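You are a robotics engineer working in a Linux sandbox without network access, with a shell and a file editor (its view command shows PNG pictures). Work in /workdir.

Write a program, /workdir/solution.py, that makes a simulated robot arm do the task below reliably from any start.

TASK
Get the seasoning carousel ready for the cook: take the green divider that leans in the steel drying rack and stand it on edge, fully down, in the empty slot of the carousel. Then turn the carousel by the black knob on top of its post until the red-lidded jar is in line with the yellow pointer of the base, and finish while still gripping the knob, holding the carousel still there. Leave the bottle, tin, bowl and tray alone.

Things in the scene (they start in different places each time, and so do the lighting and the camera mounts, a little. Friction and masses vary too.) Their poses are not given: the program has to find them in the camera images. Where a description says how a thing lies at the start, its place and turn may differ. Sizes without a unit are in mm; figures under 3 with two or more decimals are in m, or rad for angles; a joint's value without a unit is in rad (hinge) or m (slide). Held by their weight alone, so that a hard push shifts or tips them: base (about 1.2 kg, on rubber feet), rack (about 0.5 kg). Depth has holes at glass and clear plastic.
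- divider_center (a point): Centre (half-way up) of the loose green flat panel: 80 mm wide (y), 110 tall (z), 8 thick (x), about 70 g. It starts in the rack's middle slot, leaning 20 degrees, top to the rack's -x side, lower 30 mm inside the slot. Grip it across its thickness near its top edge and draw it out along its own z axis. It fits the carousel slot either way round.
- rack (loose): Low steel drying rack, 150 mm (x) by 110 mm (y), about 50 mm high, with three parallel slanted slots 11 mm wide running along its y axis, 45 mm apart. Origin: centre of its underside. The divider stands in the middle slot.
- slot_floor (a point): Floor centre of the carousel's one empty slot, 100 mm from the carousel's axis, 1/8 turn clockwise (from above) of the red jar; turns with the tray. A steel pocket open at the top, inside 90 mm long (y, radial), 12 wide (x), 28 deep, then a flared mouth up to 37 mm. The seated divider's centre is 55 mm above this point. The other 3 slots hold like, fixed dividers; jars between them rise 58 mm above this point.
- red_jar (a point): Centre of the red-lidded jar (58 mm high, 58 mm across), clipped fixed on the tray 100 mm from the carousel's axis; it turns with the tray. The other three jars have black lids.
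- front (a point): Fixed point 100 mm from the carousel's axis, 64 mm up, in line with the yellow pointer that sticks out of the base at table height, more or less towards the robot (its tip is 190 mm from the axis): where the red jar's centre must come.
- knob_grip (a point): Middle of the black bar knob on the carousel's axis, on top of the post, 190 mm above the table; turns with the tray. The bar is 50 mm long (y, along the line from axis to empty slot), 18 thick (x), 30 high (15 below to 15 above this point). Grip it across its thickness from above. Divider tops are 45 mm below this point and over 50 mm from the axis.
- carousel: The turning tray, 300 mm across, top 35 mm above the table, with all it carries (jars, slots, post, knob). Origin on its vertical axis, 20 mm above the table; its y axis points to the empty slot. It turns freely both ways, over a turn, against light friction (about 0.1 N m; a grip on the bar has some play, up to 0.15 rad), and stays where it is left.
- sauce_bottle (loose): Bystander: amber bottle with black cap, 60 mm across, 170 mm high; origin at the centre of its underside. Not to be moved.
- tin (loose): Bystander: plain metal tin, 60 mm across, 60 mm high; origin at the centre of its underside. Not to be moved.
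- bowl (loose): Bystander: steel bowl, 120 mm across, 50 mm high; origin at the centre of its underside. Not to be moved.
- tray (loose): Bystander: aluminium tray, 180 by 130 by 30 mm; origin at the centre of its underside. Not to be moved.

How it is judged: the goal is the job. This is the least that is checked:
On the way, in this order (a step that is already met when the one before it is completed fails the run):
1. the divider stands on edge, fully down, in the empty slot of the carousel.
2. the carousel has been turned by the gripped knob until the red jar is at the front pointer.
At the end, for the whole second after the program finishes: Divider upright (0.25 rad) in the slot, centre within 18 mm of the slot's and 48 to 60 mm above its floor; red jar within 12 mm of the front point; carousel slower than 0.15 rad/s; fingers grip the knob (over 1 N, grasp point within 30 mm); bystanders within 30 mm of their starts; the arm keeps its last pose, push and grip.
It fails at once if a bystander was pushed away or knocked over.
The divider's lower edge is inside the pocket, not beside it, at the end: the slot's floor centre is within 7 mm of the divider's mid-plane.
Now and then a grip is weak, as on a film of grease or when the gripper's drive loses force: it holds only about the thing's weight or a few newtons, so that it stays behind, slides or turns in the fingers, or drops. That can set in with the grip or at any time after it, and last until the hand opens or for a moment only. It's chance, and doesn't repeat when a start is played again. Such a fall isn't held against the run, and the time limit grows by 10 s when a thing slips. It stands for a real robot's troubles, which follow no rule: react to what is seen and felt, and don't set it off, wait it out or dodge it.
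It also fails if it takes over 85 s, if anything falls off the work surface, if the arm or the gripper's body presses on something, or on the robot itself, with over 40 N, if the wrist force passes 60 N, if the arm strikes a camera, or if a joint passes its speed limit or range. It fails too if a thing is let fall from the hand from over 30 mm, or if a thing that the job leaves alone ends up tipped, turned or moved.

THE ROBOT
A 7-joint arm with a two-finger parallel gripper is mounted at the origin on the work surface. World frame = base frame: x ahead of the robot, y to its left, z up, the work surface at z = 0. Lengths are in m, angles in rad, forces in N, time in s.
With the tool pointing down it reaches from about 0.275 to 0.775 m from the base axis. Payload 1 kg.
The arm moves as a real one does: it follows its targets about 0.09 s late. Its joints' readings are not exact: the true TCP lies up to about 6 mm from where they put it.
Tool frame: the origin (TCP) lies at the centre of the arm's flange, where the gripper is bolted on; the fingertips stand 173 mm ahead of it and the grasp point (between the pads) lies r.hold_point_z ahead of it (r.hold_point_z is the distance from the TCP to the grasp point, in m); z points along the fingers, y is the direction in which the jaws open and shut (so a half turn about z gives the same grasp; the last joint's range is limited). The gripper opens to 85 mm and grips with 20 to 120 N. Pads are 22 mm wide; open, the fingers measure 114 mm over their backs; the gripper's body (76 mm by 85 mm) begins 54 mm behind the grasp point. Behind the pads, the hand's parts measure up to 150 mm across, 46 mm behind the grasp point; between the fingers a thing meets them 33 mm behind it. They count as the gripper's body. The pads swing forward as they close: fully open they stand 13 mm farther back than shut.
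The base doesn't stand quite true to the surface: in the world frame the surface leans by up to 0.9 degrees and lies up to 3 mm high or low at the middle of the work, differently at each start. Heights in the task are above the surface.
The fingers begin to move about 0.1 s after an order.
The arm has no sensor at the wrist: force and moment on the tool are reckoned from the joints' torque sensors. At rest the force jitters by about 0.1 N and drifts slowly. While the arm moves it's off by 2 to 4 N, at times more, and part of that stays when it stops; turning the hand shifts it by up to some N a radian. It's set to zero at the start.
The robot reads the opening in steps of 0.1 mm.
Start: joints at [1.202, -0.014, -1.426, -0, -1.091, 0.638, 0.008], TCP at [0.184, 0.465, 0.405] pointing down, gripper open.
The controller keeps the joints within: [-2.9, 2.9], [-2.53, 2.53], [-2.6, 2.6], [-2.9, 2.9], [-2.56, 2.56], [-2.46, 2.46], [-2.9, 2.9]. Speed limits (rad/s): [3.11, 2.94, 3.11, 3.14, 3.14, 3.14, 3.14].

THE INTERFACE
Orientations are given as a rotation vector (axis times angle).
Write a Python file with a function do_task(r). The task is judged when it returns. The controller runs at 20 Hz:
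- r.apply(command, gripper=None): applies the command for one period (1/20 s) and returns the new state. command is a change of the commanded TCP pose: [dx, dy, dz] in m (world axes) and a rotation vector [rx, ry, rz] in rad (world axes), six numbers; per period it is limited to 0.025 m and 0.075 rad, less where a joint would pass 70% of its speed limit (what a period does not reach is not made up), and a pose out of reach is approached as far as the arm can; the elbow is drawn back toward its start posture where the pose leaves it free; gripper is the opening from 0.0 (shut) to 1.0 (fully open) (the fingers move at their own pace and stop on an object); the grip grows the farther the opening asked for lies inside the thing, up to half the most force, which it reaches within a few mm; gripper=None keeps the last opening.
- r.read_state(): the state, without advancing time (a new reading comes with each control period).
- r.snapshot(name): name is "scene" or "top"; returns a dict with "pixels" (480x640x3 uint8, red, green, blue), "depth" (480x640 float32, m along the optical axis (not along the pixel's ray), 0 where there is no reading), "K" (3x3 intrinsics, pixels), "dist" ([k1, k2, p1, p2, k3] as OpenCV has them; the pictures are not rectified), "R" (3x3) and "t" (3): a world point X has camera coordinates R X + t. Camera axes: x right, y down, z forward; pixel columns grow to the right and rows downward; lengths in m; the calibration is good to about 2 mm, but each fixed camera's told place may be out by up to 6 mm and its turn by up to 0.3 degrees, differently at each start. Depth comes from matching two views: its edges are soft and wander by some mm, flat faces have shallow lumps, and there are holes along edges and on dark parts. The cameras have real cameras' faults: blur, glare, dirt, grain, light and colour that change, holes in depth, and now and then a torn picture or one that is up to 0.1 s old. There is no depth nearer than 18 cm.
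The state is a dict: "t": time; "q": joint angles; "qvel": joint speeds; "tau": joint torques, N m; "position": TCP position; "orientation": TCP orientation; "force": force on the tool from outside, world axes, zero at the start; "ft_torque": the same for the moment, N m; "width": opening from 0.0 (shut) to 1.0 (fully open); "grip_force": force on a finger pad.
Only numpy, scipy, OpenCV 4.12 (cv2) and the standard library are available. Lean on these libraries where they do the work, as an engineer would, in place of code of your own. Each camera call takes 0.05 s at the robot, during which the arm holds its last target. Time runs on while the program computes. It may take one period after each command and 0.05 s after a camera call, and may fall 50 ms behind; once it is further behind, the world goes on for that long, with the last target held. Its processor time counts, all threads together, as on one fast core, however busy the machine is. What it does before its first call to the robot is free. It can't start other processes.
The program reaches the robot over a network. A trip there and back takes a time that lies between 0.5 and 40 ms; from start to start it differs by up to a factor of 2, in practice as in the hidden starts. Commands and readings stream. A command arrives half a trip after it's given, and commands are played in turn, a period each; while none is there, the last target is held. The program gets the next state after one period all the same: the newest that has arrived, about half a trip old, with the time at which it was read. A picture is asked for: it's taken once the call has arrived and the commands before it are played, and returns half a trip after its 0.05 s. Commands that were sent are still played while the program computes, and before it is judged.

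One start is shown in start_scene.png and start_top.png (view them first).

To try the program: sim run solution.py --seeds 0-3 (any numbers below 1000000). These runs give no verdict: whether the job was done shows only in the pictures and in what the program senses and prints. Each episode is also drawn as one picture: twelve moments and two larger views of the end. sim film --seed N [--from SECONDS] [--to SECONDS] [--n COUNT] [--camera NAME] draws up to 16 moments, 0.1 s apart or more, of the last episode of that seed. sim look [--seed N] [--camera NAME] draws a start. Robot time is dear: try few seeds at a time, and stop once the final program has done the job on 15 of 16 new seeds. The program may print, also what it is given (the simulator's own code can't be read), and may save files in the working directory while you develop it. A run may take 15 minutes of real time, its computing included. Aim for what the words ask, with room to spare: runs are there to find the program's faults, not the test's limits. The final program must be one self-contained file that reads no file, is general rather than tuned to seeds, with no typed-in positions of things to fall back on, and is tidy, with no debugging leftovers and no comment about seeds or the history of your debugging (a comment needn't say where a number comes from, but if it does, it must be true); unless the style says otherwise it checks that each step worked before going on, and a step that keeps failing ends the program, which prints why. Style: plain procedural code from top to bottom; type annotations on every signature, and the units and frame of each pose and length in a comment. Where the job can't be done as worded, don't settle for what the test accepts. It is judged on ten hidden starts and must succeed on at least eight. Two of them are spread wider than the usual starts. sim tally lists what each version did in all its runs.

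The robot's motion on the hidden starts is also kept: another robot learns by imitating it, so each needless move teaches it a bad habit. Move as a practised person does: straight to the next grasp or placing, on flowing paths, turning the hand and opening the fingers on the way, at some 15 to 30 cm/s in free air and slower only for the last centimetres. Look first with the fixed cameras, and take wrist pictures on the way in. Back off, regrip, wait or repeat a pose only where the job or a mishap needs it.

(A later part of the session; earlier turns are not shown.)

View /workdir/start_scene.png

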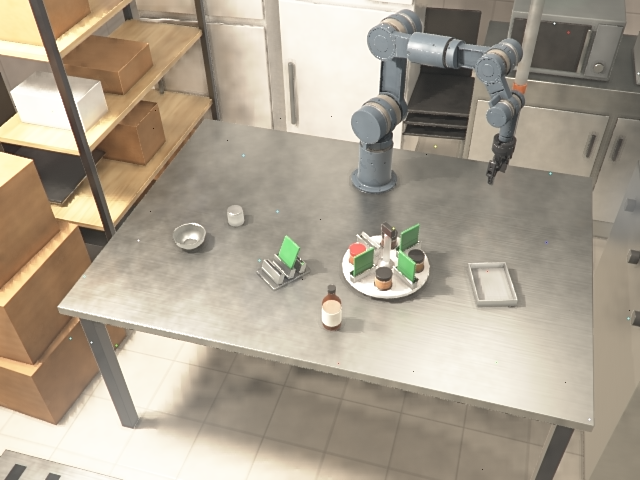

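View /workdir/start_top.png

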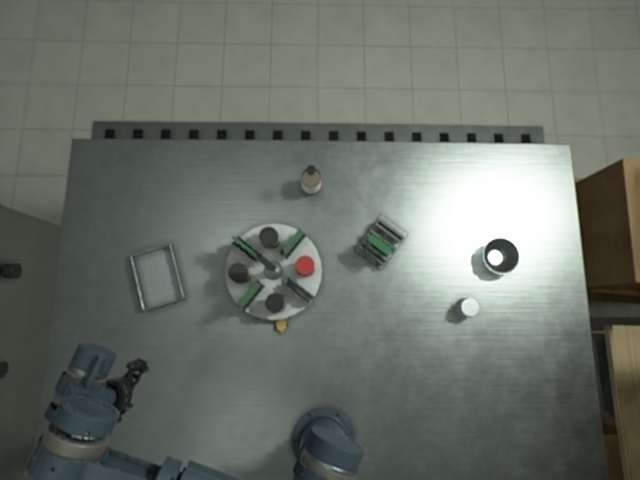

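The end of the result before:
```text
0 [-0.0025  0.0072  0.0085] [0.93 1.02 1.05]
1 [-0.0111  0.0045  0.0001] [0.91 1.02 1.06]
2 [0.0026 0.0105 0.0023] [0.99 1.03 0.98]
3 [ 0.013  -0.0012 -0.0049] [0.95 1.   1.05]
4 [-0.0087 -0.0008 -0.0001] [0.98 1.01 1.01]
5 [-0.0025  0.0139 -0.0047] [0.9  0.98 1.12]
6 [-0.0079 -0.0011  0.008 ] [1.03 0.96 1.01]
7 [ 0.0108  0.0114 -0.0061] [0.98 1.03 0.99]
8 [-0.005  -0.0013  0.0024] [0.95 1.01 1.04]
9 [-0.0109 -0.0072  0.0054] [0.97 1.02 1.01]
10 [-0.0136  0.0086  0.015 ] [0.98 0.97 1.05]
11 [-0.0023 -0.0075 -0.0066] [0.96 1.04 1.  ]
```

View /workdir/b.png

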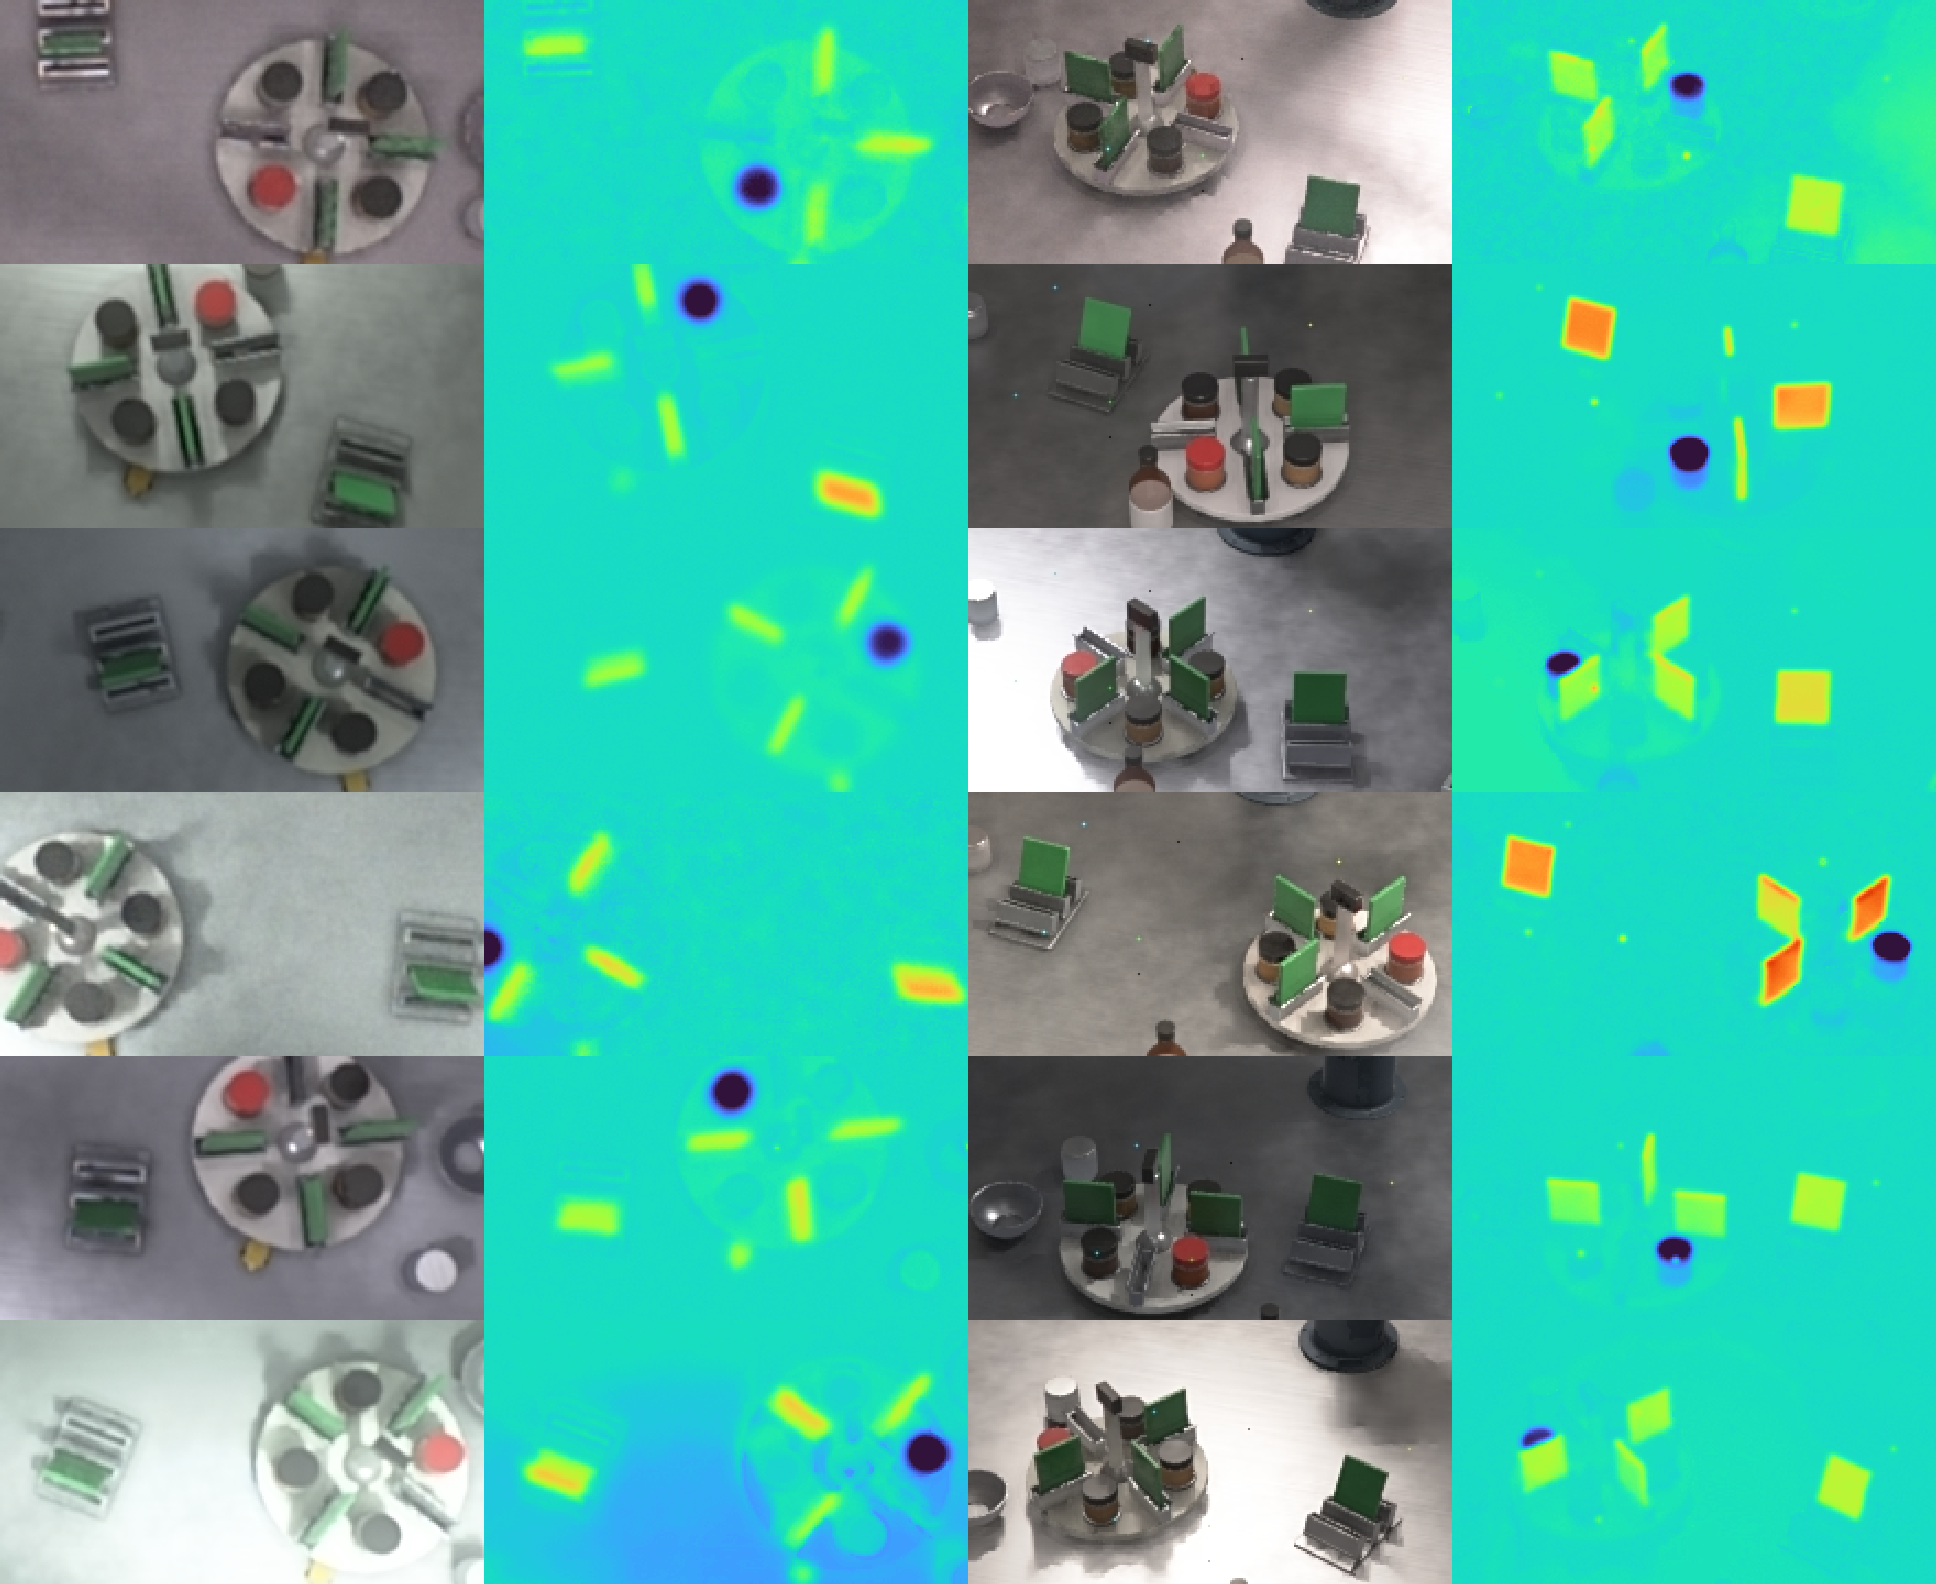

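```bash
cd /workdir; cat > per.py <<'E'
from __future__ import annotations

import cv2
import numpy as np
from scipy.optimize import least_squares
from scipy.spatial.transform import Rotation

cv2.setNumThreads(1)
Array = np.ndarray
Solid = tuple[Array, int]
PANEL=np.array([.008,.080,.110])
BLUR={'top':2.0,'scene':0.8}
OVERSAMPLE=4
G=dict(rack_z=.063,rack_lip=-.025,lid=.079,flare=.012)

def pose(position=(0,0,0), rotvec=(0,0,0)):
    out=np.eye(4); out[:3,:3]=cv2.Rodrigues(np.array(rotvec,float))[0]; out[:3,3]=position
    return out
def transform(frame,points): return points@frame[:3,:3].T+frame[:3,3]
def box(x,y,z): return np.array([(a,b,c) for a in x for b in y for c in z])
def drum(x,y,radius,z):
    a=np.arange(12)*np.pi/6
    return np.array([(x+1.02*radius*np.cos(b),y+1.02*radius*np.sin(b),c) for b in a for c in z])
def wrap(a): return (a+np.pi)%(2*np.pi)-np.pi

def make_view(shots,name):
    v={k:np.array(shots[0][k],float) for k in('K','dist','R','t')}
    v['rgb']=np.median([s['pixels'] for s in shots],0).astype(np.float32)
    v['blur']=BLUR[name]
    v['eye']=-v['R'].T@v['t']
    grid=np.array([(x,y,0) for x in np.linspace(.2,.8,30) for y in np.linspace(-.6,.6,40)])
    c=sample(v,v['rgb'],grid); c=c[c.max(1)<240]
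    v['rgb']/=np.median(c/c.mean(1,keepdims=True).clip(1),0).astype(np.float32)
    v['green']=v['rgb']@np.float32([-.6,1,-.4])
    return v
def project(v,pts):
    c=pts@v['R'].T+v['t']; n=c[:,:2]/c[:,2:]; r2=(n*n).sum(1,keepdims=True); k=v['dist']
    return n*(1+k[0]*r2+k[1]*r2**2+k[4]*r2**3)*v['K'][[0,1],[0,1]]+v['K'][:2,2]
def sample(v,img,pts):
    uv=project(v,pts).astype(np.float32)
    return cv2.remap(img,uv[None],None,cv2.INTER_LINEAR)[0]
def cloud(shots):
    s=shots[0]; d=np.array([x['depth'] for x in shots]); n=(d>0).sum(0); d=d.sum(0)/n.clip(1)
    v,u=np.nonzero(n)
    r=cv2.undistortPoints(np.c_[u,v].astype(np.float32)[:,None],np.array(s['K']),np.array(s['dist']))[:,0]
    P=(np.c_[r,np.ones(len(r))]*d[v,u,None]-s['t'])@s['R']
    return P[(P[:,0]>.1)&(P[:,0]<.95)&(abs(P[:,1])<.7)&(P[:,2]>-.04)&(P[:,2]<.22)]
def find_table(P):
    P=P[::10]; A=np.c_[P[:,:2],np.ones(len(P))]; c=np.array([0,0,np.median(P[:,2])])
    for tol in(.015,.008,.005):
        m=abs(A@c-P[:,2])<tol; c=np.linalg.lstsq(A[m],P[m,2])[0]
    return pose((0,0,c[2]),(c[1],-c[0],0))

PANEL_BOX=box((-.004,.004),(-.04,.04),(-.055,.055))
def sandwich(frame,eye,walls,paint):
    side=np.sign((eye-frame[:3,3])@frame[:3,0])
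    return [(transform(frame,walls*[-side,1,1]),-1),(transform(frame,PANEL_BOX),paint),(transform(frame,walls*[side,1,1]),-1)]
JAR=drum(0,0,.026,(.035,.08));
def carousel_groups(frame,eye):
    groups=[]
    for k in range(4):
        arm=frame@pose(rotvec=(0,0,k*np.pi/2))
        slot=arm@pose((0,.1,.09))
        if k: groups.append((slot[:3,3],sandwich(slot,eye,np.r_[box((.006,.008),(-.047,.047),(-.055,-.027)),box((G['flare'],G['flare']+.002),(-.047,.047),(-.018,))],k-1)))
        jar=arm@pose((-.0707,.0707,0))
        groups.append((jar[:3,3],[(transform(jar,JAR),4 if k==0 else -1),(transform(jar,LID),3 if k==0 else -1)]))
    groups.append((frame[:3,3],[(transform(frame,POST),-1),(transform(frame,KNOB),-1)]))
    return groups
LID=drum(0,0,.029,(G['lid'],.093)); POST=drum(0,0,.011,(.035,.175)); KNOB=box((-.009,.009),(-.025,.025),(.175,.205))
def racked_groups(frame,eye):
    return [(frame[:3,3],sandwich(frame,eye,box((.0055,.0085),(-.05,.05),(-.06,G['rack_lip'])),5))]
def window(v,pts,margin):
    uv=project(v,pts); lo=np.floor(uv.min(0)-margin).clip(0,(630,470)).astype(int); hi=np.ceil(uv.max(0)+margin).clip(lo+8,(640,480)).astype(int)
    return lo,hi
def render(v,groups,win,levels):
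    lo,hi=win; size=hi-lo
    groups=sorted(groups,key=lambda g:-np.hypot(*(g[0]-v['eye'])[:2]))
    solids=[s for g in groups for s in g[1]]
    uv=project(v,np.concatenate([s[0] for s in solids]))
    uv=np.round(((uv-lo+.5)*OVERSAMPLE-.5)*16).astype(np.int32)
    img=np.zeros(size[::-1]*OVERSAMPLE,np.float32); i=0
    for pts,paint in solids:
        cv2.fillConvexPoly(img,cv2.convexHull(uv[i:i+len(pts)]),float(levels[paint]) if paint>=0 else 0.,cv2.LINE_8,4); i+=len(pts)
    return cv2.GaussianBlur(cv2.resize(img,tuple(size),interpolation=cv2.INTER_AREA),(0,0),v['blur']).ravel()
def fit(views,wins,model,x0,spread,step,rounds=(3,3),dbg=None):
    x=np.array(x0,float); step=np.array(step); spread=np.array(spread)
    seen=[v['green'][w[0][1]:w[1][1],w[0][0]:w[1][0]].ravel() for v,w in zip(views,wins)]
    for n in rounds:
        shade=[]
        for v,w,s in zip(views,wins,seen):
            g=model(x,v); paints=sorted({p for gr in g for _,p in gr[1] if p>=0})
            B=np.array([render(v,g,w,np.eye(6)[p]) for p in paints]).T
            s=s-np.median(s)
            lv=np.zeros(6); lv[paints]=np.linalg.solve(B.T@B+1e-2*np.eye(len(paints)),B.T@s)
            shade.append((lv,s,max(lv.max(),10)))
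        def res(u):
            y=x+u*step
            return np.concatenate([(render(v,model(y,v),w,lv)-s)/(.3*sc) for v,w,(lv,s,sc) in zip(views,wins,shade)]+[(y-x0)/spread])
        for it in range(n):
            u=np.zeros(len(x)); e=res(u); J=np.array([res(d)-e for d in np.eye(len(x))]).T
            wt=1/np.sqrt(1+e*e); wt[-len(x):]=1
            du=-np.linalg.solve((J.T*wt)@J+1e-3*np.eye(len(x)),(J.T*wt)@e); x=x+du*step
            if abs(du).max()<.15: break
    e=res(np.zeros(len(x)))
    if dbg is not None:
        for v,w,(lv,s,sc) in zip(views,wins,shade):
            m=render(v,model(x,v),w,lv); sh=(w[1]-w[0])[::-1]
            dbg.append(np.hstack([cv2.applyColorMap(np.clip(a.reshape(sh)/sc*100+128,0,255).astype(np.uint8),cv2.COLORMAP_TURBO) for a in(s,s-m)]))
    return x,float(e@e/sum((s/(.3*sc))@(s/(.3*sc)) for lv,s,sc in shade))
def ring(centre,radius,z,angles): return np.c_[centre[0]+radius*np.cos(angles),centre[1]+radius*np.sin(angles),np.full(len(angles),z)]
def coarse_carousel(top,P,table):
    Q=transform(np.linalg.inv(table),P); cell=.005
    ij=((Q[:,:2]-[0,-.75])/cell).astype(int); votes=np.zeros((200,300),np.float32); votes[ij[:,0],ij[:,1]]=np.where(Q[:,2]>.02,1,-1)
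    disc=cv2.circle(np.zeros((61,61),np.float32),(30,30),30,1,-1)
    c=(np.array(np.unravel_index(cv2.filter2D(votes,-1,disc).argmax(),votes.shape))+.5)*cell+[0,-.75]
    a=np.radians(np.arange(360.)); g=sample(top,cv2.GaussianBlur(top['green'],(0,0),4),transform(table,ring(c,.1,.093,a)))
    return np.array([*c,a[g.argmin()]-np.pi/4-np.pi/2]),Q
def upright(table,x): return table@pose((x[0],x[1],0),(0,0,x[2]))
def leaning(table,x): return upright(table,x)@pose((0,0,x[4]),(0,-x[3],0))
def shifted(v,d):
    w=dict(v); w['t']=v['t']+v['R']@d; return w
E
cat > t1.py <<'E'
from per import *
import per,lib,time
def mont(ims,name,k=3,cols=6):
    H=max(i.shape[0] for i in ims);W=max(i.shape[1] for i in ims)
    ims=[cv2.copyMakeBorder(i,0,H-i.shape[0],0,W-i.shape[1],0) for i in ims]
    while len(ims)%cols: ims.append(ims[0]*0)
    cv2.imwrite(name,cv2.resize(np.vstack([np.hstack(ims[i:i+cols]) for i in range(0,len(ims),cols)]),None,fx=k,fy=k,interpolation=0))
np.set_printoptions(precision=1,suppress=True,linewidth=200)
if __name__=='__main__':
  A=[];B=[]
  for n in range(12):
    D=lib.load(n); t0=time.time()
    top=make_view(D['top'][:3],'top'); sc=make_view(D['scene'][:3],'scene'); P=cloud(D['top'][:3]); T=find_table(P)
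    c0,Q=coarse_carousel(top,P,T); t1=time.time()
    m=lambda x,v:carousel_groups(upright(T,x),v['eye'])
    W=lambda v,c:window(v,transform(upright(T,c),drum(0,0,.14,(.06,.15))),6)
    c1,e1=fit([top],[W(top,c0)],m,c0,[1,1,9],[.001,.001,.01],dbg=A); t2=time.time()
    c2,e2=fit([sc],[W(sc,c1)],m,c1,[1,1,9],[.001,.001,.01],(4,4,4),dbg=A); t3=time.time()
    # depth check: lids
    L=Q[(abs(Q[:,2]-.093)<.008)]; cs=[]
    for k in range(4):
        a=c1[2]+3*np.pi/4+k*np.pi/2; p=c1[:2]+.1*np.array([np.cos(a),np.sin(a)]); cs.append(L[np.hypot(*(L[:,:2]-p).T)<.04].mean(0))
    dl=np.mean(cs,0)-[*c1[:2],.093]
    s2=shifted(sc,np.r_[c2[:2]-c1[:2],0])
    H=Q[(Q[:,2]>.09)&(Q[:,2]<.135)&(np.hypot(*(Q[:,:2]-c1[:2]).T)>.16)]; H=H[sample(top,top['green'],transform(T,H))>10]
    mid=np.median(H,0); ax=np.linalg.svd(H[:,:2]-mid[:2],full_matrices=False)[2][1]; ax*=np.sign(ax[0])
    d0=np.array([*(mid[:2]+.017*ax),np.arctan2(ax[1],ax[0]),.35,.063])
    m=lambda x,v:racked_groups(leaning(T,x),v['eye'])
    ws=[window(v,transform(leaning(T,d0),PANEL_BOX),8) for v in(top,s2)]
    d1,e3=fit([top,s2],ws,m,d0,[1,1,9,9,1],[.001,.001,.02,.02,.001],(4,4),dbg=B); t4=time.time()
    print(n,c1*[1e3,1e3,57.3],(c1-c0)*[1e3,1e3,57.3],'sc',(c2-c1)*[1e3,1e3,57.3],'lid',dl*1e3,'div',d1*[1e3,1e3,57.3,57.3,1e3],(d1-d0)[:3]*[1e3,1e3,57.3],'%.3f %.3f %.3f'%(e1,e2,e3),np.diff([t0,t1,t2,t3,t4])*1e3)
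  mont(A,'a.png',2,4);mont(B,'b.png',4,4)
E
OMP_NUM_THREADS=1 python3 t1.py
```

View /workdir/a.png

View /workdir/b.png

```text
0 [ 506.8 -163.9   72. ] [-0.7  3.6  3. ] sc [-4.1  3.3  0.4] lid [-0.6  1.2 -1.2] div [527.8 272.9  44.3  25.3  66.8] [-1.2  3.3  2.7] 0.026 0.080 0.046 [128.4  20.   20.2  20.8]
1 [551.  258.6 -32.8] [-1.5  1.1 -1.8] sc [ 4.4 -8.1 -1.1] lid [-2.9 -2.  -1. ] div [535.8 -20.5 -17.2  25.9  63.3] [-2.7 -4.7 -2.7] 0.048 0.080 0.024 [90.6 21.5 26.2 21.6]
2 [ 548.3  -91.7 -106.2] [-4.2  0.8 -3.2] sc [-5.1  8.  -0.1] lid [-2.2  1.1 -1.3] div [552.4 171.6 -27.4  27.5  65.5] [-2.2 -1.1 -2.6] 0.044 0.054 0.017 [84.  19.6 22.2 23. ]
3 [ 561.3   95.3 -107.2] [-1.2  2.8 -2.2] sc [5.6 1.5 0.4] lid [-5.5 -2.  -1.5] div [ 523.9 -231.2  -12.5   26.8   63. ] [-1.3  1.  -1.8] 0.133 0.042 0.009 [86.6 18.5 24.8 19.5]
4 [ 549.  -231.6  -72.9] [-3.5  0.9 -2.9] sc [-27.2 -10.4   0.3] lid [-1.6  2.2 -0.9] div [611.9 169.3 -14.2  23.5  65.6] [-2.8  2.2  1.1] 0.073 0.124 0.599 [78.3 19.1 28.9 27.5]
5 [577.2 166.6 -11.6] [-0.3 -0.9 -2.6] sc [-14.3 -11.3  -0.4] lid [-2.5 -3.4 -0.2] div [485.8 -60.9 -28.1  27.7  62. ] [-4.1 -1.4 -4.3] 0.088 0.117 0.041 [88.9 19.9 27.9 21.7]
6 [ 504.5 -224.2   -7. ] [-3.  -1.7 -2. ] sc [ 2.9 -3.5  0.3] lid [-1.9  3.7 -0.8] div [647.3 122.    3.7  25.1  65.5] [-2.9  2.6 -0.2] 0.099 0.085 0.058 [89.  19.7 24.9 21.5]
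7 [597.7 108.9 196.6] [0.2 1.4 0.5] sc [-11.    5.7   0.5] lid [-3.2 -1.3 -1. ] div [ 448.6 -165.8  -10.4   26.4   69.4] [ 1.8  0.1 -0.7] 0.060 0.038 0.010 [86.9 17.5 22.6 22.2]
8 [525.7 -76.7 152.4] [-1.8  0.8  1.4] sc [10.6  0.2  0.4] lid [-1.4  2.  -0.8] div [518.7 204.8  15.8  27.4  64. ] [-3.2  1.2 -0.5] 0.055 0.065 0.017 [81.5 16.8 24.  21.5]
9 [519.8 230.6 -29.5] [-2.7 -1.9 -2.5] sc [-11.7  -0.6  -0.3] lid [-1.1 -4.6 -0.9] div [ 461.  -278.8   -5.7   27.6   60. ] [-1.2  1.7 -2.5] 0.106 0.042 0.017 [83.5 21.4 22.  20.5]
10 [ 542.8 -196.6  -79.9] [-4.7  0.9 -3.9] sc [10.2  8.9 -0.4] lid [-1.9  1.7 -1.6] div [419.1  63.4   0.3  25.4  63.6] [-0.2 -1.   0.2] 0.029 0.064 0.016 [97.2 19.1 25.8 20.4]
11 [ 470.8 -282.2  140.1] [-1.7  0.3  0.1] sc [ -7.3 -13.7   1.2] lid [-0.4  2.8 -0.5] div [461.4 121.1 -21.9  27.5  64.2] [-2.2  0.1 -0.7] 0.228 0.064 0.045 [80.1 18.6 22.2 21.8]
```

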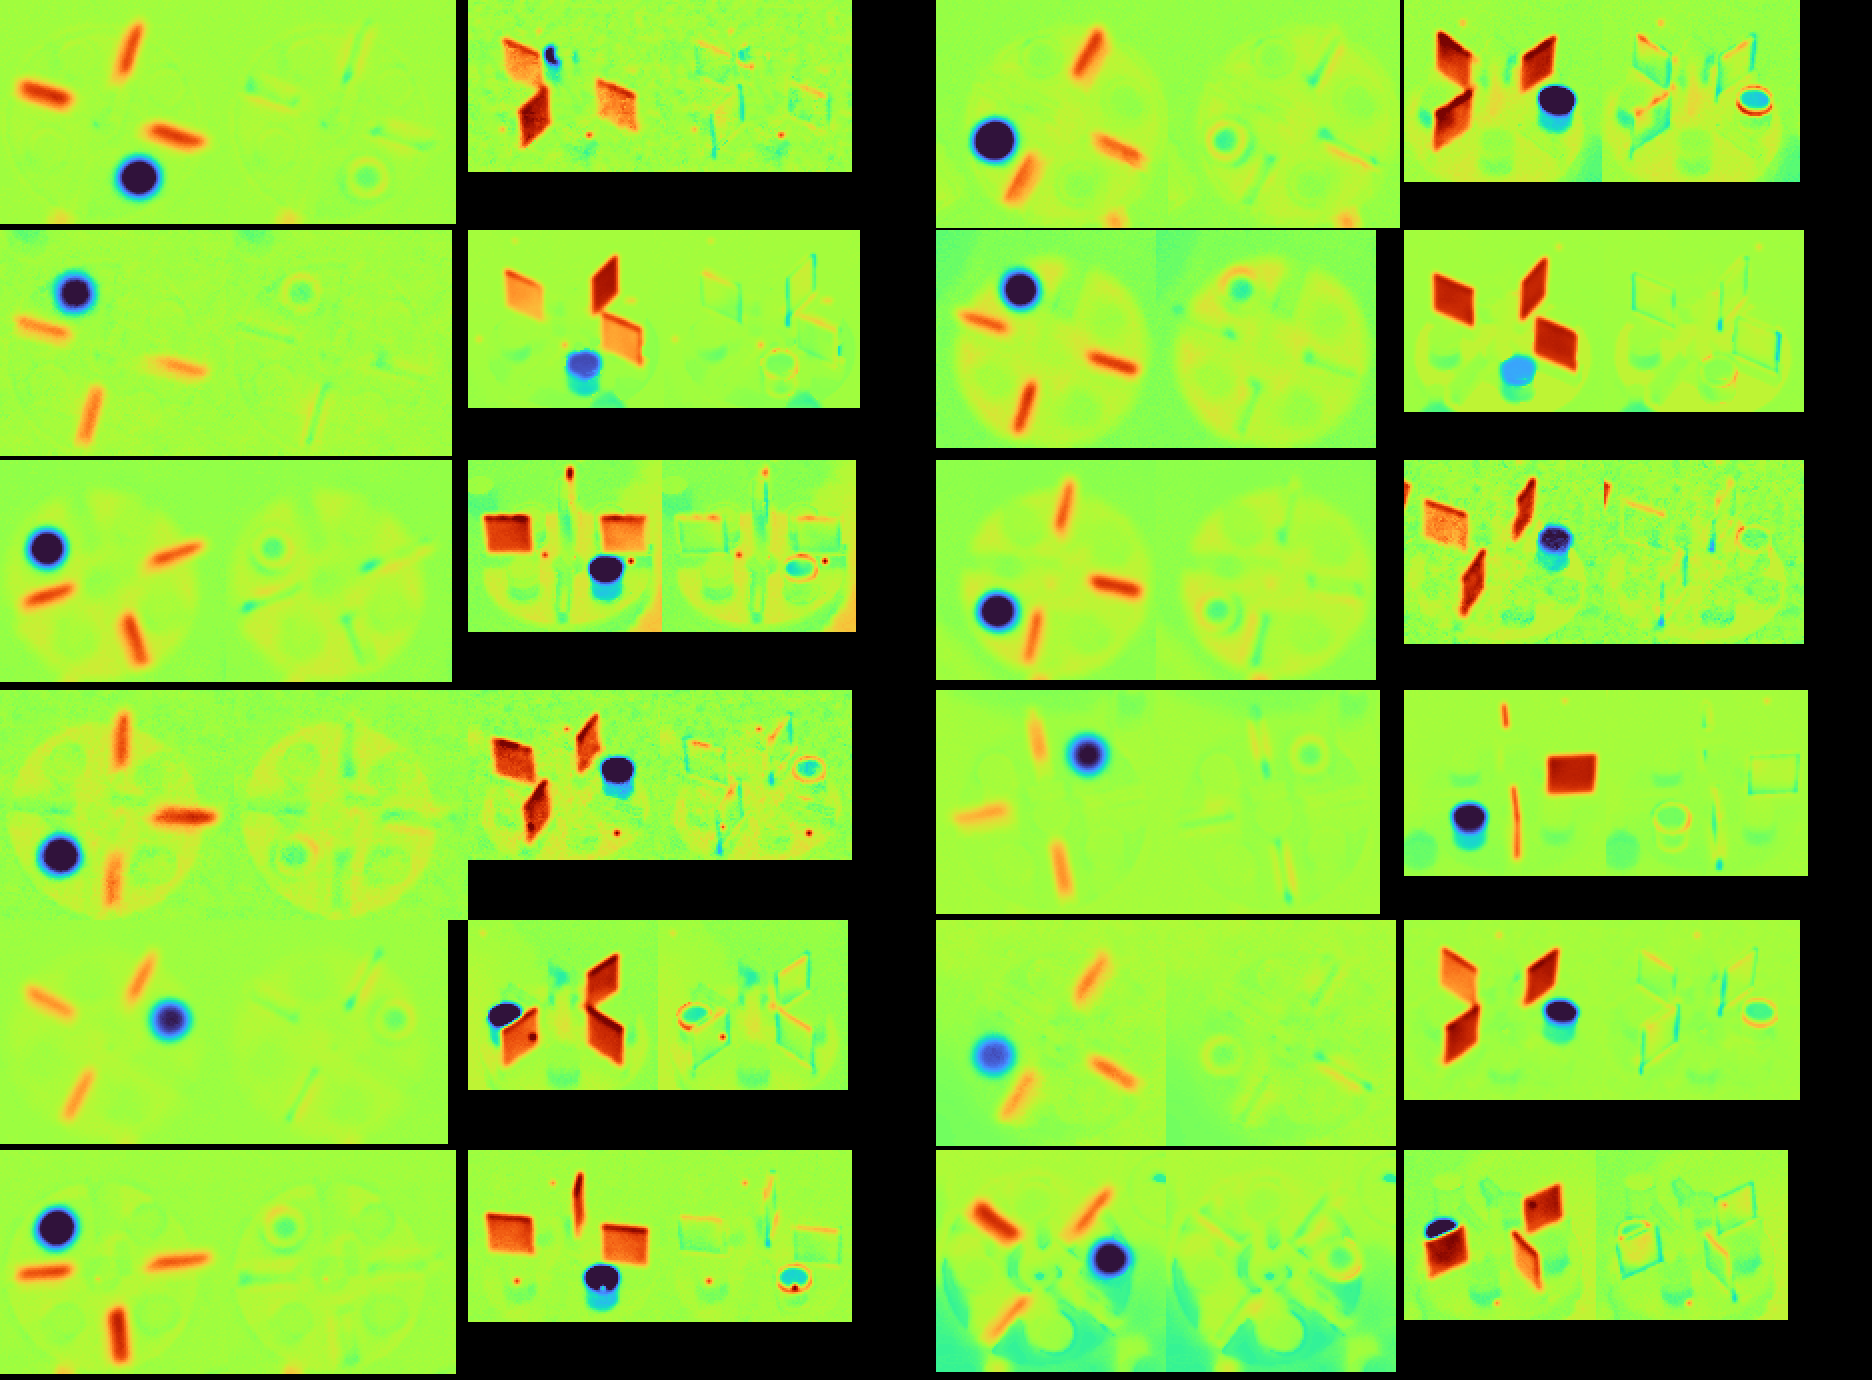

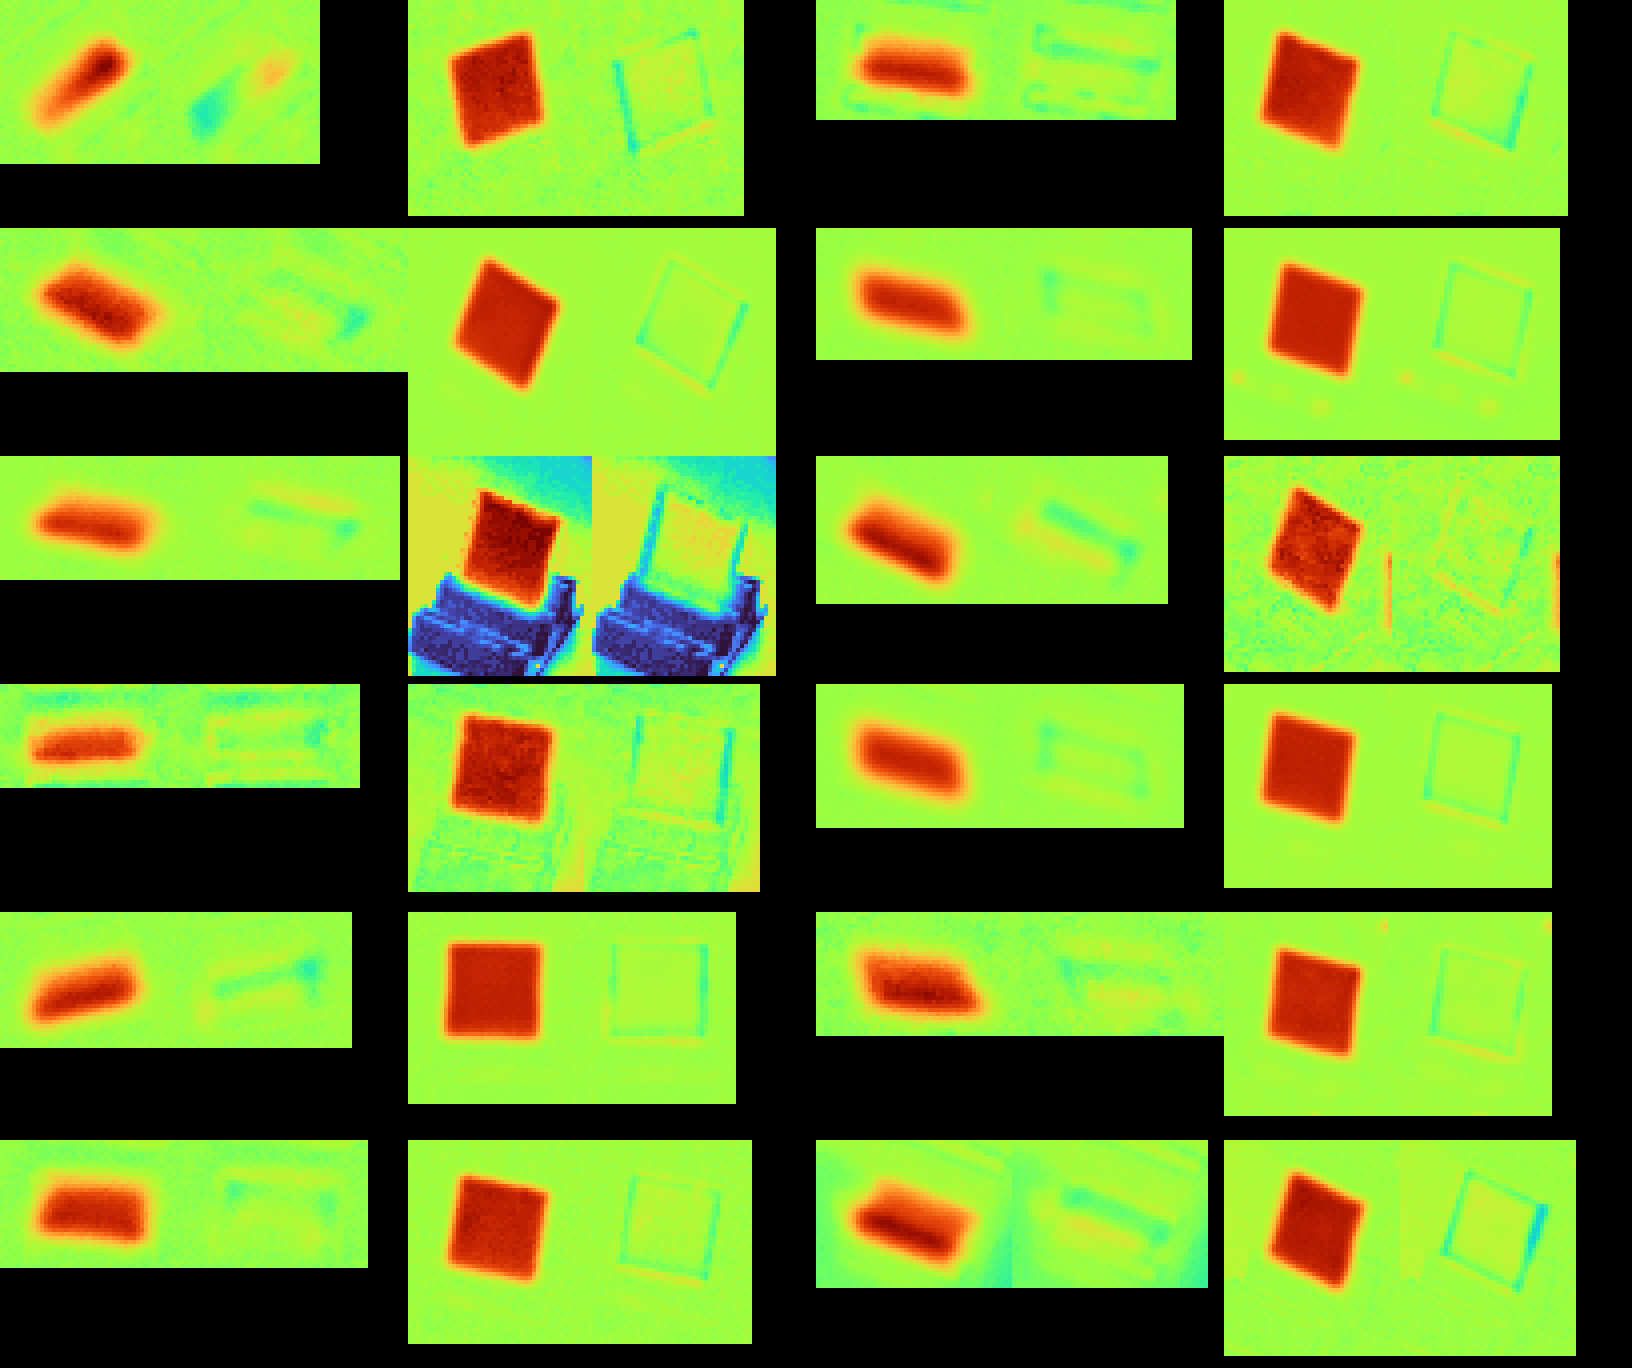

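```bash
cd /workdir; cat > mv.py <<'E'
import pickle,os
DOWN=np.diag([1.,-1,-1])
def hand_rot(v): return cv2.Rodrigues(np.array([v[3],v[4],0.]))[0]@cv2.Rodrigues(np.array([0,0,v[5]]))[0]@DOWN
def hand_vec(r,s,near):
    R=cv2.Rodrigues(np.array(s['orientation']))[0]; up=-R[:,2]; ax=np.cross([0,0,1],up); t=ax/np.sinc(np.arccos(min(up[2],1))/np.pi)
    Z=cv2.Rodrigues(-t)[0]@R
    return np.r_[s['position']+R[:,2]*r.hold_point_z,t[:2],near+wrap(np.arctan2(Z[1,0],Z[0,0])-near)]
def do_task(r):
    log=[];pics=[]
    shots={c:[r.snapshot(c) for i in range(3)] for c in('top','scene')}
    top=make_view(shots['top'],'top'); sc=make_view(shots['scene'],'scene'); P=cloud(shots['top']); T=find_table(P)
    c0,Q=coarse_carousel(top,P,T)
    m=lambda x,v:carousel_groups(upright(T,x),v['eye'])
    W=lambda v,c:window(v,transform(upright(T,c),drum(0,0,.14,(.06,.15))),6)
    c1,e1=fit([top],[W(top,c0)],m,c0,[1,1,9],[.001,.001,.01])
    c2,e2=fit([sc],[W(sc,c1)],m,c1,[1,1,9],[.001,.001,.01],(4,4,4))
    s2=shifted(sc,np.r_[c2[:2]-c1[:2],0])
    H=Q[(Q[:,2]>.09)&(Q[:,2]<.135)&(np.hypot(*(Q[:,:2]-c1[:2]).T)>.16)]; H=H[sample(top,top['green'],transform(T,H))>10]
    mid=np.median(H,0); ax=np.linalg.svd(H[:,:2]-mid[:2],full_matrices=False)[2][1]; ax*=np.sign(ax[0])
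    d0=np.array([*(mid[:2]+.017*ax),np.arctan2(ax[1],ax[0]),.44,.064])
    m=lambda x,v:racked_groups(leaning(T,x),v['eye'])
    ws=[window(v,transform(leaning(T,d0),PANEL_BOX),8) for v in(top,s2)]
    d1,e3=fit([top,s2],ws,m,d0,[1,1,9,.02,.001],[.001,.001,.02,.02,.001],(4,4))
    S=dict(cmd=hand_vec(r,r.read_state(),0),g=1.)
    print(r.read_state()['t'],c1,d1)
    def step(v,g=None):
        R0,R1=hand_rot(S['cmd']),hand_rot(v)
        s=r.apply(np.r_[v[:3]-S['cmd'][:3]-(R1[:,2]-R0[:,2])*r.hold_point_z,cv2.Rodrigues(R1@R0.T)[0][:,0]],g)
        S['cmd']=v.copy(); log.append((v.copy(),hand_vec(r,s,v[5]),s)); return s
    def go(ws,g=None,n=9):
        pts=[S['cmd']];ts=[0]
        for w,sp in ws:
            d=w-pts[-1]; ts.append(ts[-1]+max(np.linalg.norm(d[:3])/sp,np.linalg.norm(d[3:])/1.2,.01)); pts.append(w)
        t=np.arange(-(n-1),int(ts[-1]*20)+n+1)/20; pts=np.array(pts); k=np.hanning(n+2)[1:-1]; k/=k.sum()
        for v in np.array([np.convolve(np.interp(t,ts,p),k,'valid') for p in pts.T]).T[1:]: step(v,g)
    def wait(n,g=None):
        for i in range(n): step(S['cmd'],g)
    def look(tag):
        s=r.read_state(); pics.append((tag,s,{c:[r.snapshot(c) for i in range(2)] for c in('top','scene')}))
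        print(tag,s['t'],((log[-1][1]-S['cmd'])*1e3).round(1),s['q'].round(2),s['force'].round(1),s['width'],s['grip_force'])
    D=leaning(T,d1); lean=.38; F=leaning(T,np.r_[d1[:3],lean,0]); up=F[:3,2]
    yaw=d1[2]+np.pi/2; yaw=S['cmd'][5]+wrap(2*(yaw-S['cmd'][5]))/2
    tl=np.cross([0,0,1],up)[:2]*lean/np.sin(lean)
    gp=transform(D,np.array([0,0,-.04]))+up*.08
    V=lambda p,t=tl,y=yaw:np.r_[p,t,y]
    pre=gp+up*.07
    go([(V(np.r_[pre[:2],.26]),.28),(V(pre),.2),(V(gp+up*.02),.15),(V(gp),.06)],.55); wait(5); look('pre')
    for g in np.linspace(.55,0,16): step(S['cmd'],g)
    wait(6); look('grip')
    C=upright(T,c1); sy=c1[2]+np.pi/2; sy=yaw+wrap(2*(sy-yaw))/2; ct=np.cross([0,0,1],C[:3,2])[:2]
    sl=lambda z:V(transform(C,np.array([0,.1,z+.095])),ct,sy)
    out=gp+up*.055
    go([(V(out),.08),(V(np.r_[out[:2],.32],ct),.25),(sl(.225),.25)]); wait(5); look('high')
    go([(sl(.085),.15)]); wait(5); look('low')
    f0=log[-1][2]['force']
    for i in range(60):
        s=step(S['cmd']-[0,0,.001,0,0,0])
        if s['force'][2]-f0[2]>6: break
    wait(5);look('down'); print(log[-1][1][2]-sl(.035)[2])
    wait(10,.5); look('open')
    kn=lambda z,a=0:V(transform(C,np.array([0,0,z])),ct,sy+a)
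    go([(sl(.15),.2),(kn(.245),.2),(kn(.195),.1)]); wait(5); look('knob')
    for g in np.linspace(.5,0,16): step(S['cmd'],g)
    wait(6); look('kgrip')
    go([(kn(.195,1.2*np.sign(log[-1][2]['q'][6])),.1)]); wait(5); look('turned')
    pickle.dump(dict(log=log,pics=pics,shots=shots,T=T,c1=c1,d1=d1),open(f'data/m{len([f for f in os.listdir("data") if f[0]=="m"])}.pkl','wb'))
E
cat per.py mv.py > exp.py; sim run exp.py --seeds 2; sim run exp.py --seeds 9; ls pics
```

```text
seed 2: stopped at 20.87 s: the program stopped with an error, or used up its computing time (20.87 s, 0.13 s of it while the program computed)
  peaks (forces smoothed over 0.04 s; joint_speed as a share of its limit): {'wrist_N': 48.65, 'joint_speed': 0.37}
  printed:
    Traceback (most recent call last):
      File "/workdir/exp.py", line 187, in do_task
        pickle.dump(dict(log=log,pics=pics,shots=shots,T=T,c1=c1,d1=d1),open(f'data/m{len([f for f in os.listdir("data") if f[0]=="m"])}.pkl','wb'))
        ~~~~~~~~~~~^^^^^^^^^^^^^^^^^^^^^^^^^^^^^^^^^^^^^^^^^^^^^^^^^^^^^^^^^^^^^^^^^^^^^^^^^^^^^^^^^^^^^^^^^^^^^^^^^^^^^^^^^^^^^^^^^^^^^^^^^^^^^^^^^
    OSError: [Errno 27] File too large
    0.5083 [ 0.54836163 -0.09159971 -1.85296331] [ 0.55251951  0.17166908 -0.4791482   0.48271873  0.06531406]
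    pre 3.8083 [ 0.3  0.4  0.7  1.4 -1.1  0.4] [ 0.54  0.05 -1.73 -0.34 -0.9   0.27 -0.45] [ 0.5 -1.8  2.8] 0.5499999999999999 0.0
    grip 5.1667 [ 0.4 -0.1  0.3  0.3 -1.   0.4] [ 0.54  0.05 -1.73 -0.34 -0.9   0.27 -0.45] [ 2.2 -1.5  2.2] 0.08428571428571428 59.66282844543457
    high 8.7167 [ 0.5  1.6  4.4 -1.  -6.3  3. ] [-0.19  0.47 -0.78  0.01 -0.85  1.03  0.09] [-1.7 -1.9 -1.1] 0.09142857142857143 12.331234216690063
    low 10.5667 [ 0.5  0.3  0.8  0.4 -2.5 -0.7] [-0.19  0.47 -1.06  0.01 -0.83  0.78  0.1 ] [-1.7 -2.4 -0.5] 0.09142857142857143 12.330258339643478
    down 14.0167 [ 0.6 -0.2  3.2 -1.  -2.3  0. ] [-0.19  0.5  -1.13  0.01 -0.82  0.69  0.09] [-4.9  0.7 18.6] 0.08571428571428572 63.273396492004395
    -0.0058248680958814525
    open 14.7667 [ 0.4 -0.2 -0.1 -0.8 -1.2  0.4] [-0.19  0.5  -1.13  0.01 -0.82  0.69  0.09] [-0.2 -0.7  0.2] 0.5 0.0
    knob 17.325 [ 0.2 -0.2  0.8 -0.8 -1.1 -0. ] [-0.17  0.16 -1.36  0.01 -0.99  0.63  0.11] [-1.9 -1.4 -0.9] 0.5 0.0
    kgrip 18.675 [ 0.8  1.5  1.   2.4 -2.6  0. ] [-0.17  0.16 -1.36  0.02 -0.99  0.63  0.11] [-3.8 -1.  17.3] 0.19999999999999996 60.74908375740051
    turned 20.625 [-0.5  5.9  1.  10.4  2.4  0.4] [-0.17  0.16 -1.36  0.02 -0.99  0.63 -1.09] [-13.6  19.8  39.8] 0.19857142857142857 64.14635896682739
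seed 2 drawn, picture: /workdir/pics/film_13_2.png
1 run
seed 9: stopped at 21.90 s: the program stopped with an error, or used up its computing time (21.9 s, 0.13 s of it while the program computed)
  peaks (forces smoothed over 0.04 s; joint_speed as a share of its limit): {'wrist_N': 22.53, 'joint_speed': 0.37}
  printed:
    Traceback (most recent call last):
      File "/workdir/exp.py", line 187, in do_task
        pickle.dump(dict(log=log,pics=pics,shots=shots,T=T,c1=c1,d1=d1),open(f'data/m{len([f for f in os.listdir("data") if f[0]=="m"])}.pkl','wb'))
        ~~~~~~~~~~~^^^^^^^^^^^^^^^^^^^^^^^^^^^^^^^^^^^^^^^^^^^^^^^^^^^^^^^^^^^^^^^^^^^^^^^^^^^^^^^^^^^^^^^^^^^^^^^^^^^^^^^^^^^^^^^^^^^^^^^^^^^^^^^^^
    OSError: [Errno 27] File too large
    0.525 [ 0.51975584  0.23069673 -0.5144555 ] [ 0.46148949 -0.27842141 -0.11100874  0.48117291  0.06120778]
    pre 5.125 [ 0.2  0.1  0.9  0.9 -0.6  0.2] [-0.7  -0.16 -1.93  0.22 -0.92  0.15 -2.23] [-1.   0.1  1.1] 0.5499999999999999 0.0
    grip 6.5 [ 0.4  0.2  0.6  0.8 -0.8  0.4] [-0.7  -0.16 -1.93  0.22 -0.92  0.15 -2.23] [-1.   0.1  3.2] 0.08571428571428572 58.37269127368927
    high 11.2167 [ 1.  -1.5  3.9  2.  -5.  -2.6] [ 0.51  0.48 -0.78 -0.   -0.85  1.04 -0.54] [-1.3 -2.4 -2. ] 0.08571428571428572 58.39914679527283
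    low 13.0833 [ 0.3  0.6  1.   2.2 -1.7 -0. ] [ 0.52  0.48 -1.06  0.   -0.83  0.79 -0.54] [-0.9 -2.3 -0.5] 0.08571428571428572 58.3866548538208
    down 15.1 [ 0.3  0.6  3.   2.  -1.5 -0.1] [ 0.52  0.49 -1.09  0.   -0.83  0.74 -0.54] [-3.9 -2.2 15.1] 0.08571428571428572 60.840160846710205
    0.022949534887364176
    open 15.8667 [ 0.5  0.7  0.1  2.1 -1.5 -0. ] [ 0.52  0.5  -1.09  0.   -0.83  0.74 -0.54] [ 0.6 -0.3 -0.1] 0.5 0.02140532580369836
    knob 18.2917 [ 0.1  0.2  0.8  1.  -0.7  0. ] [ 0.43  0.22 -1.31 -0.   -0.97  0.66 -0.63] [-0.7 -0.5  0.6] 0.5 0.0
    kgrip 19.6583 [ 0.5  0.4  1.1  1.5 -2.1  0.2] [ 0.43  0.22 -1.31 -0.   -0.97  0.66 -0.63] [-5.8 -0.5 21.5] 0.20428571428571426 122.21427550393855
    turned 21.625 [ 2.6 -3.1  1.1 -4.5 -6.6  1. ] [ 0.42  0.22 -1.31 -0.01 -0.97  0.66  0.57] [ -1.2 -13.   15.7] 0.20285714285714285 122.08494767546654
seed 9 drawn, picture: /workdir/pics/film_14_9.png
1 run
film_13_2.png
film_14_9.png
```

View /workdir/pics/film_13_2.png

```bash
cd /workdir; ls -la data; sim film --seed 9 --from 10 --to 21 --n 12 --camera top;sim film --seed 9 --camera x
```

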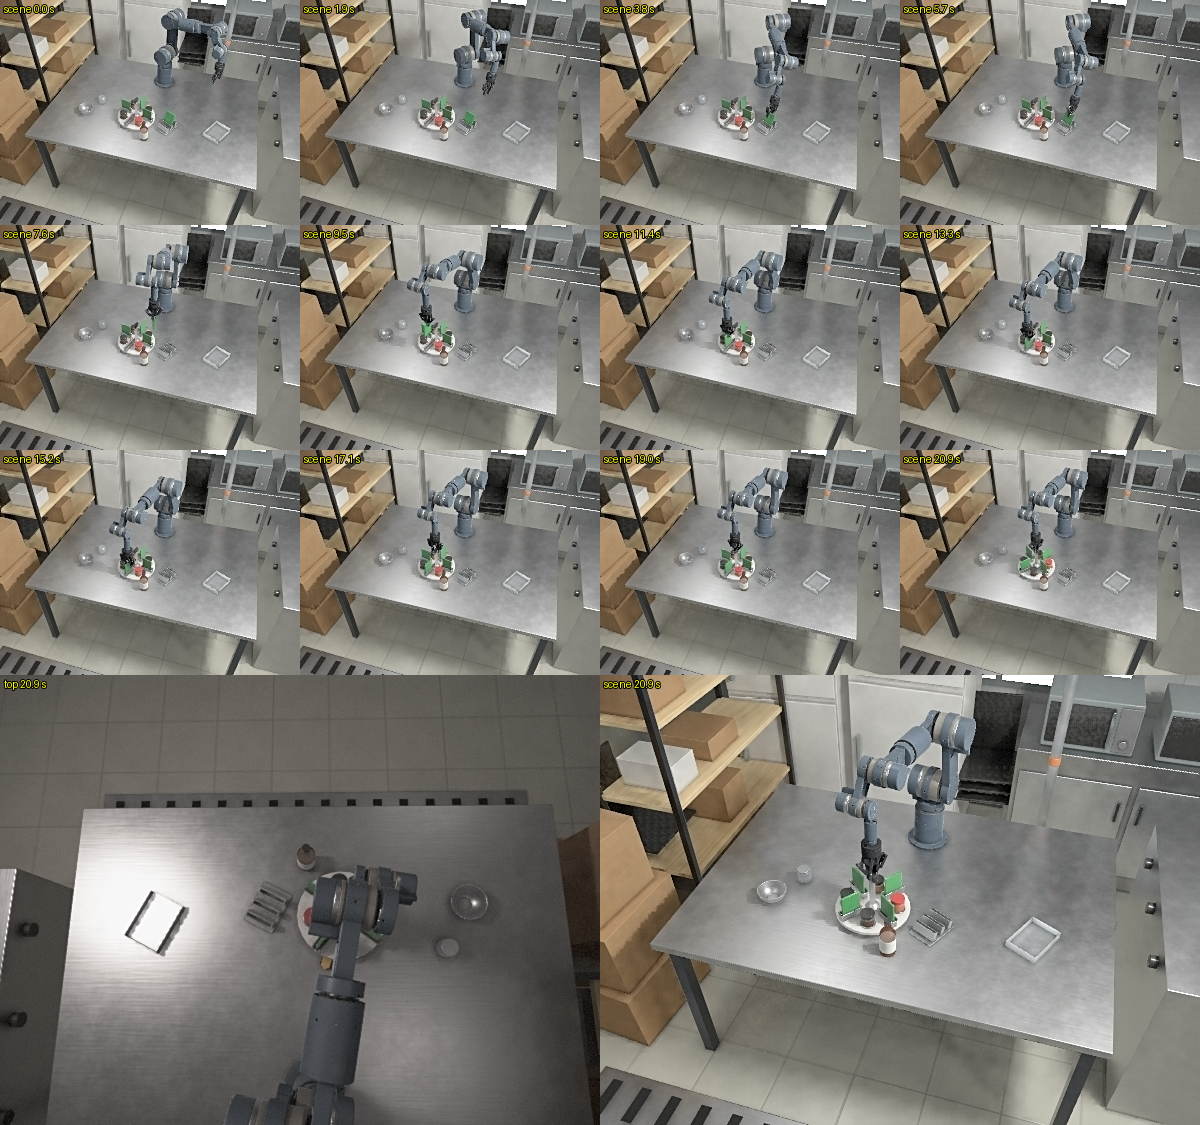

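```text
total 332776
drwxr-xr-x 2 agent agent     4096 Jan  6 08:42 .
drwxr-xr-x 4 agent agent     4096 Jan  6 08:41 ..
-rw-r--r-- 1 agent agent 17207572 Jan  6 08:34 g0.pkl
-rw-r--r-- 1 agent agent 17207572 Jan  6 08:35 g1.pkl
-rw-r--r-- 1 agent agent 17207572 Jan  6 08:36 g10.pkl
-rw-r--r-- 1 agent agent 17207572 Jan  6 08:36 g11.pkl
-rw-r--r-- 1 agent agent 17207572 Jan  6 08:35 g2.pkl
-rw-r--r-- 1 agent agent 17207572 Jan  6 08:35 g3.pkl
-rw-r--r-- 1 agent agent 17207572 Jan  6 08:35 g4.pkl
-rw-r--r-- 1 agent agent 17207572 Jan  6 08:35 g5.pkl
-rw-r--r-- 1 agent agent 17207572 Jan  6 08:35 g6.pkl
-rw-r--r-- 1 agent agent 17207572 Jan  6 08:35 g7.pkl
-rw-r--r-- 1 agent agent 17207572 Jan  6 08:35 g8.pkl
-rw-r--r-- 1 agent agent 17207572 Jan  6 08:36 g9.pkl
-rw-r--r-- 1 agent agent 67108864 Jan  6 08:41 m0.pkl
-rw-r--r-- 1 agent agent 67108864 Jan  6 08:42 m1.pkl
picture: /workdir/pics/part_0_9.png
refused: cameras: scene, top
```

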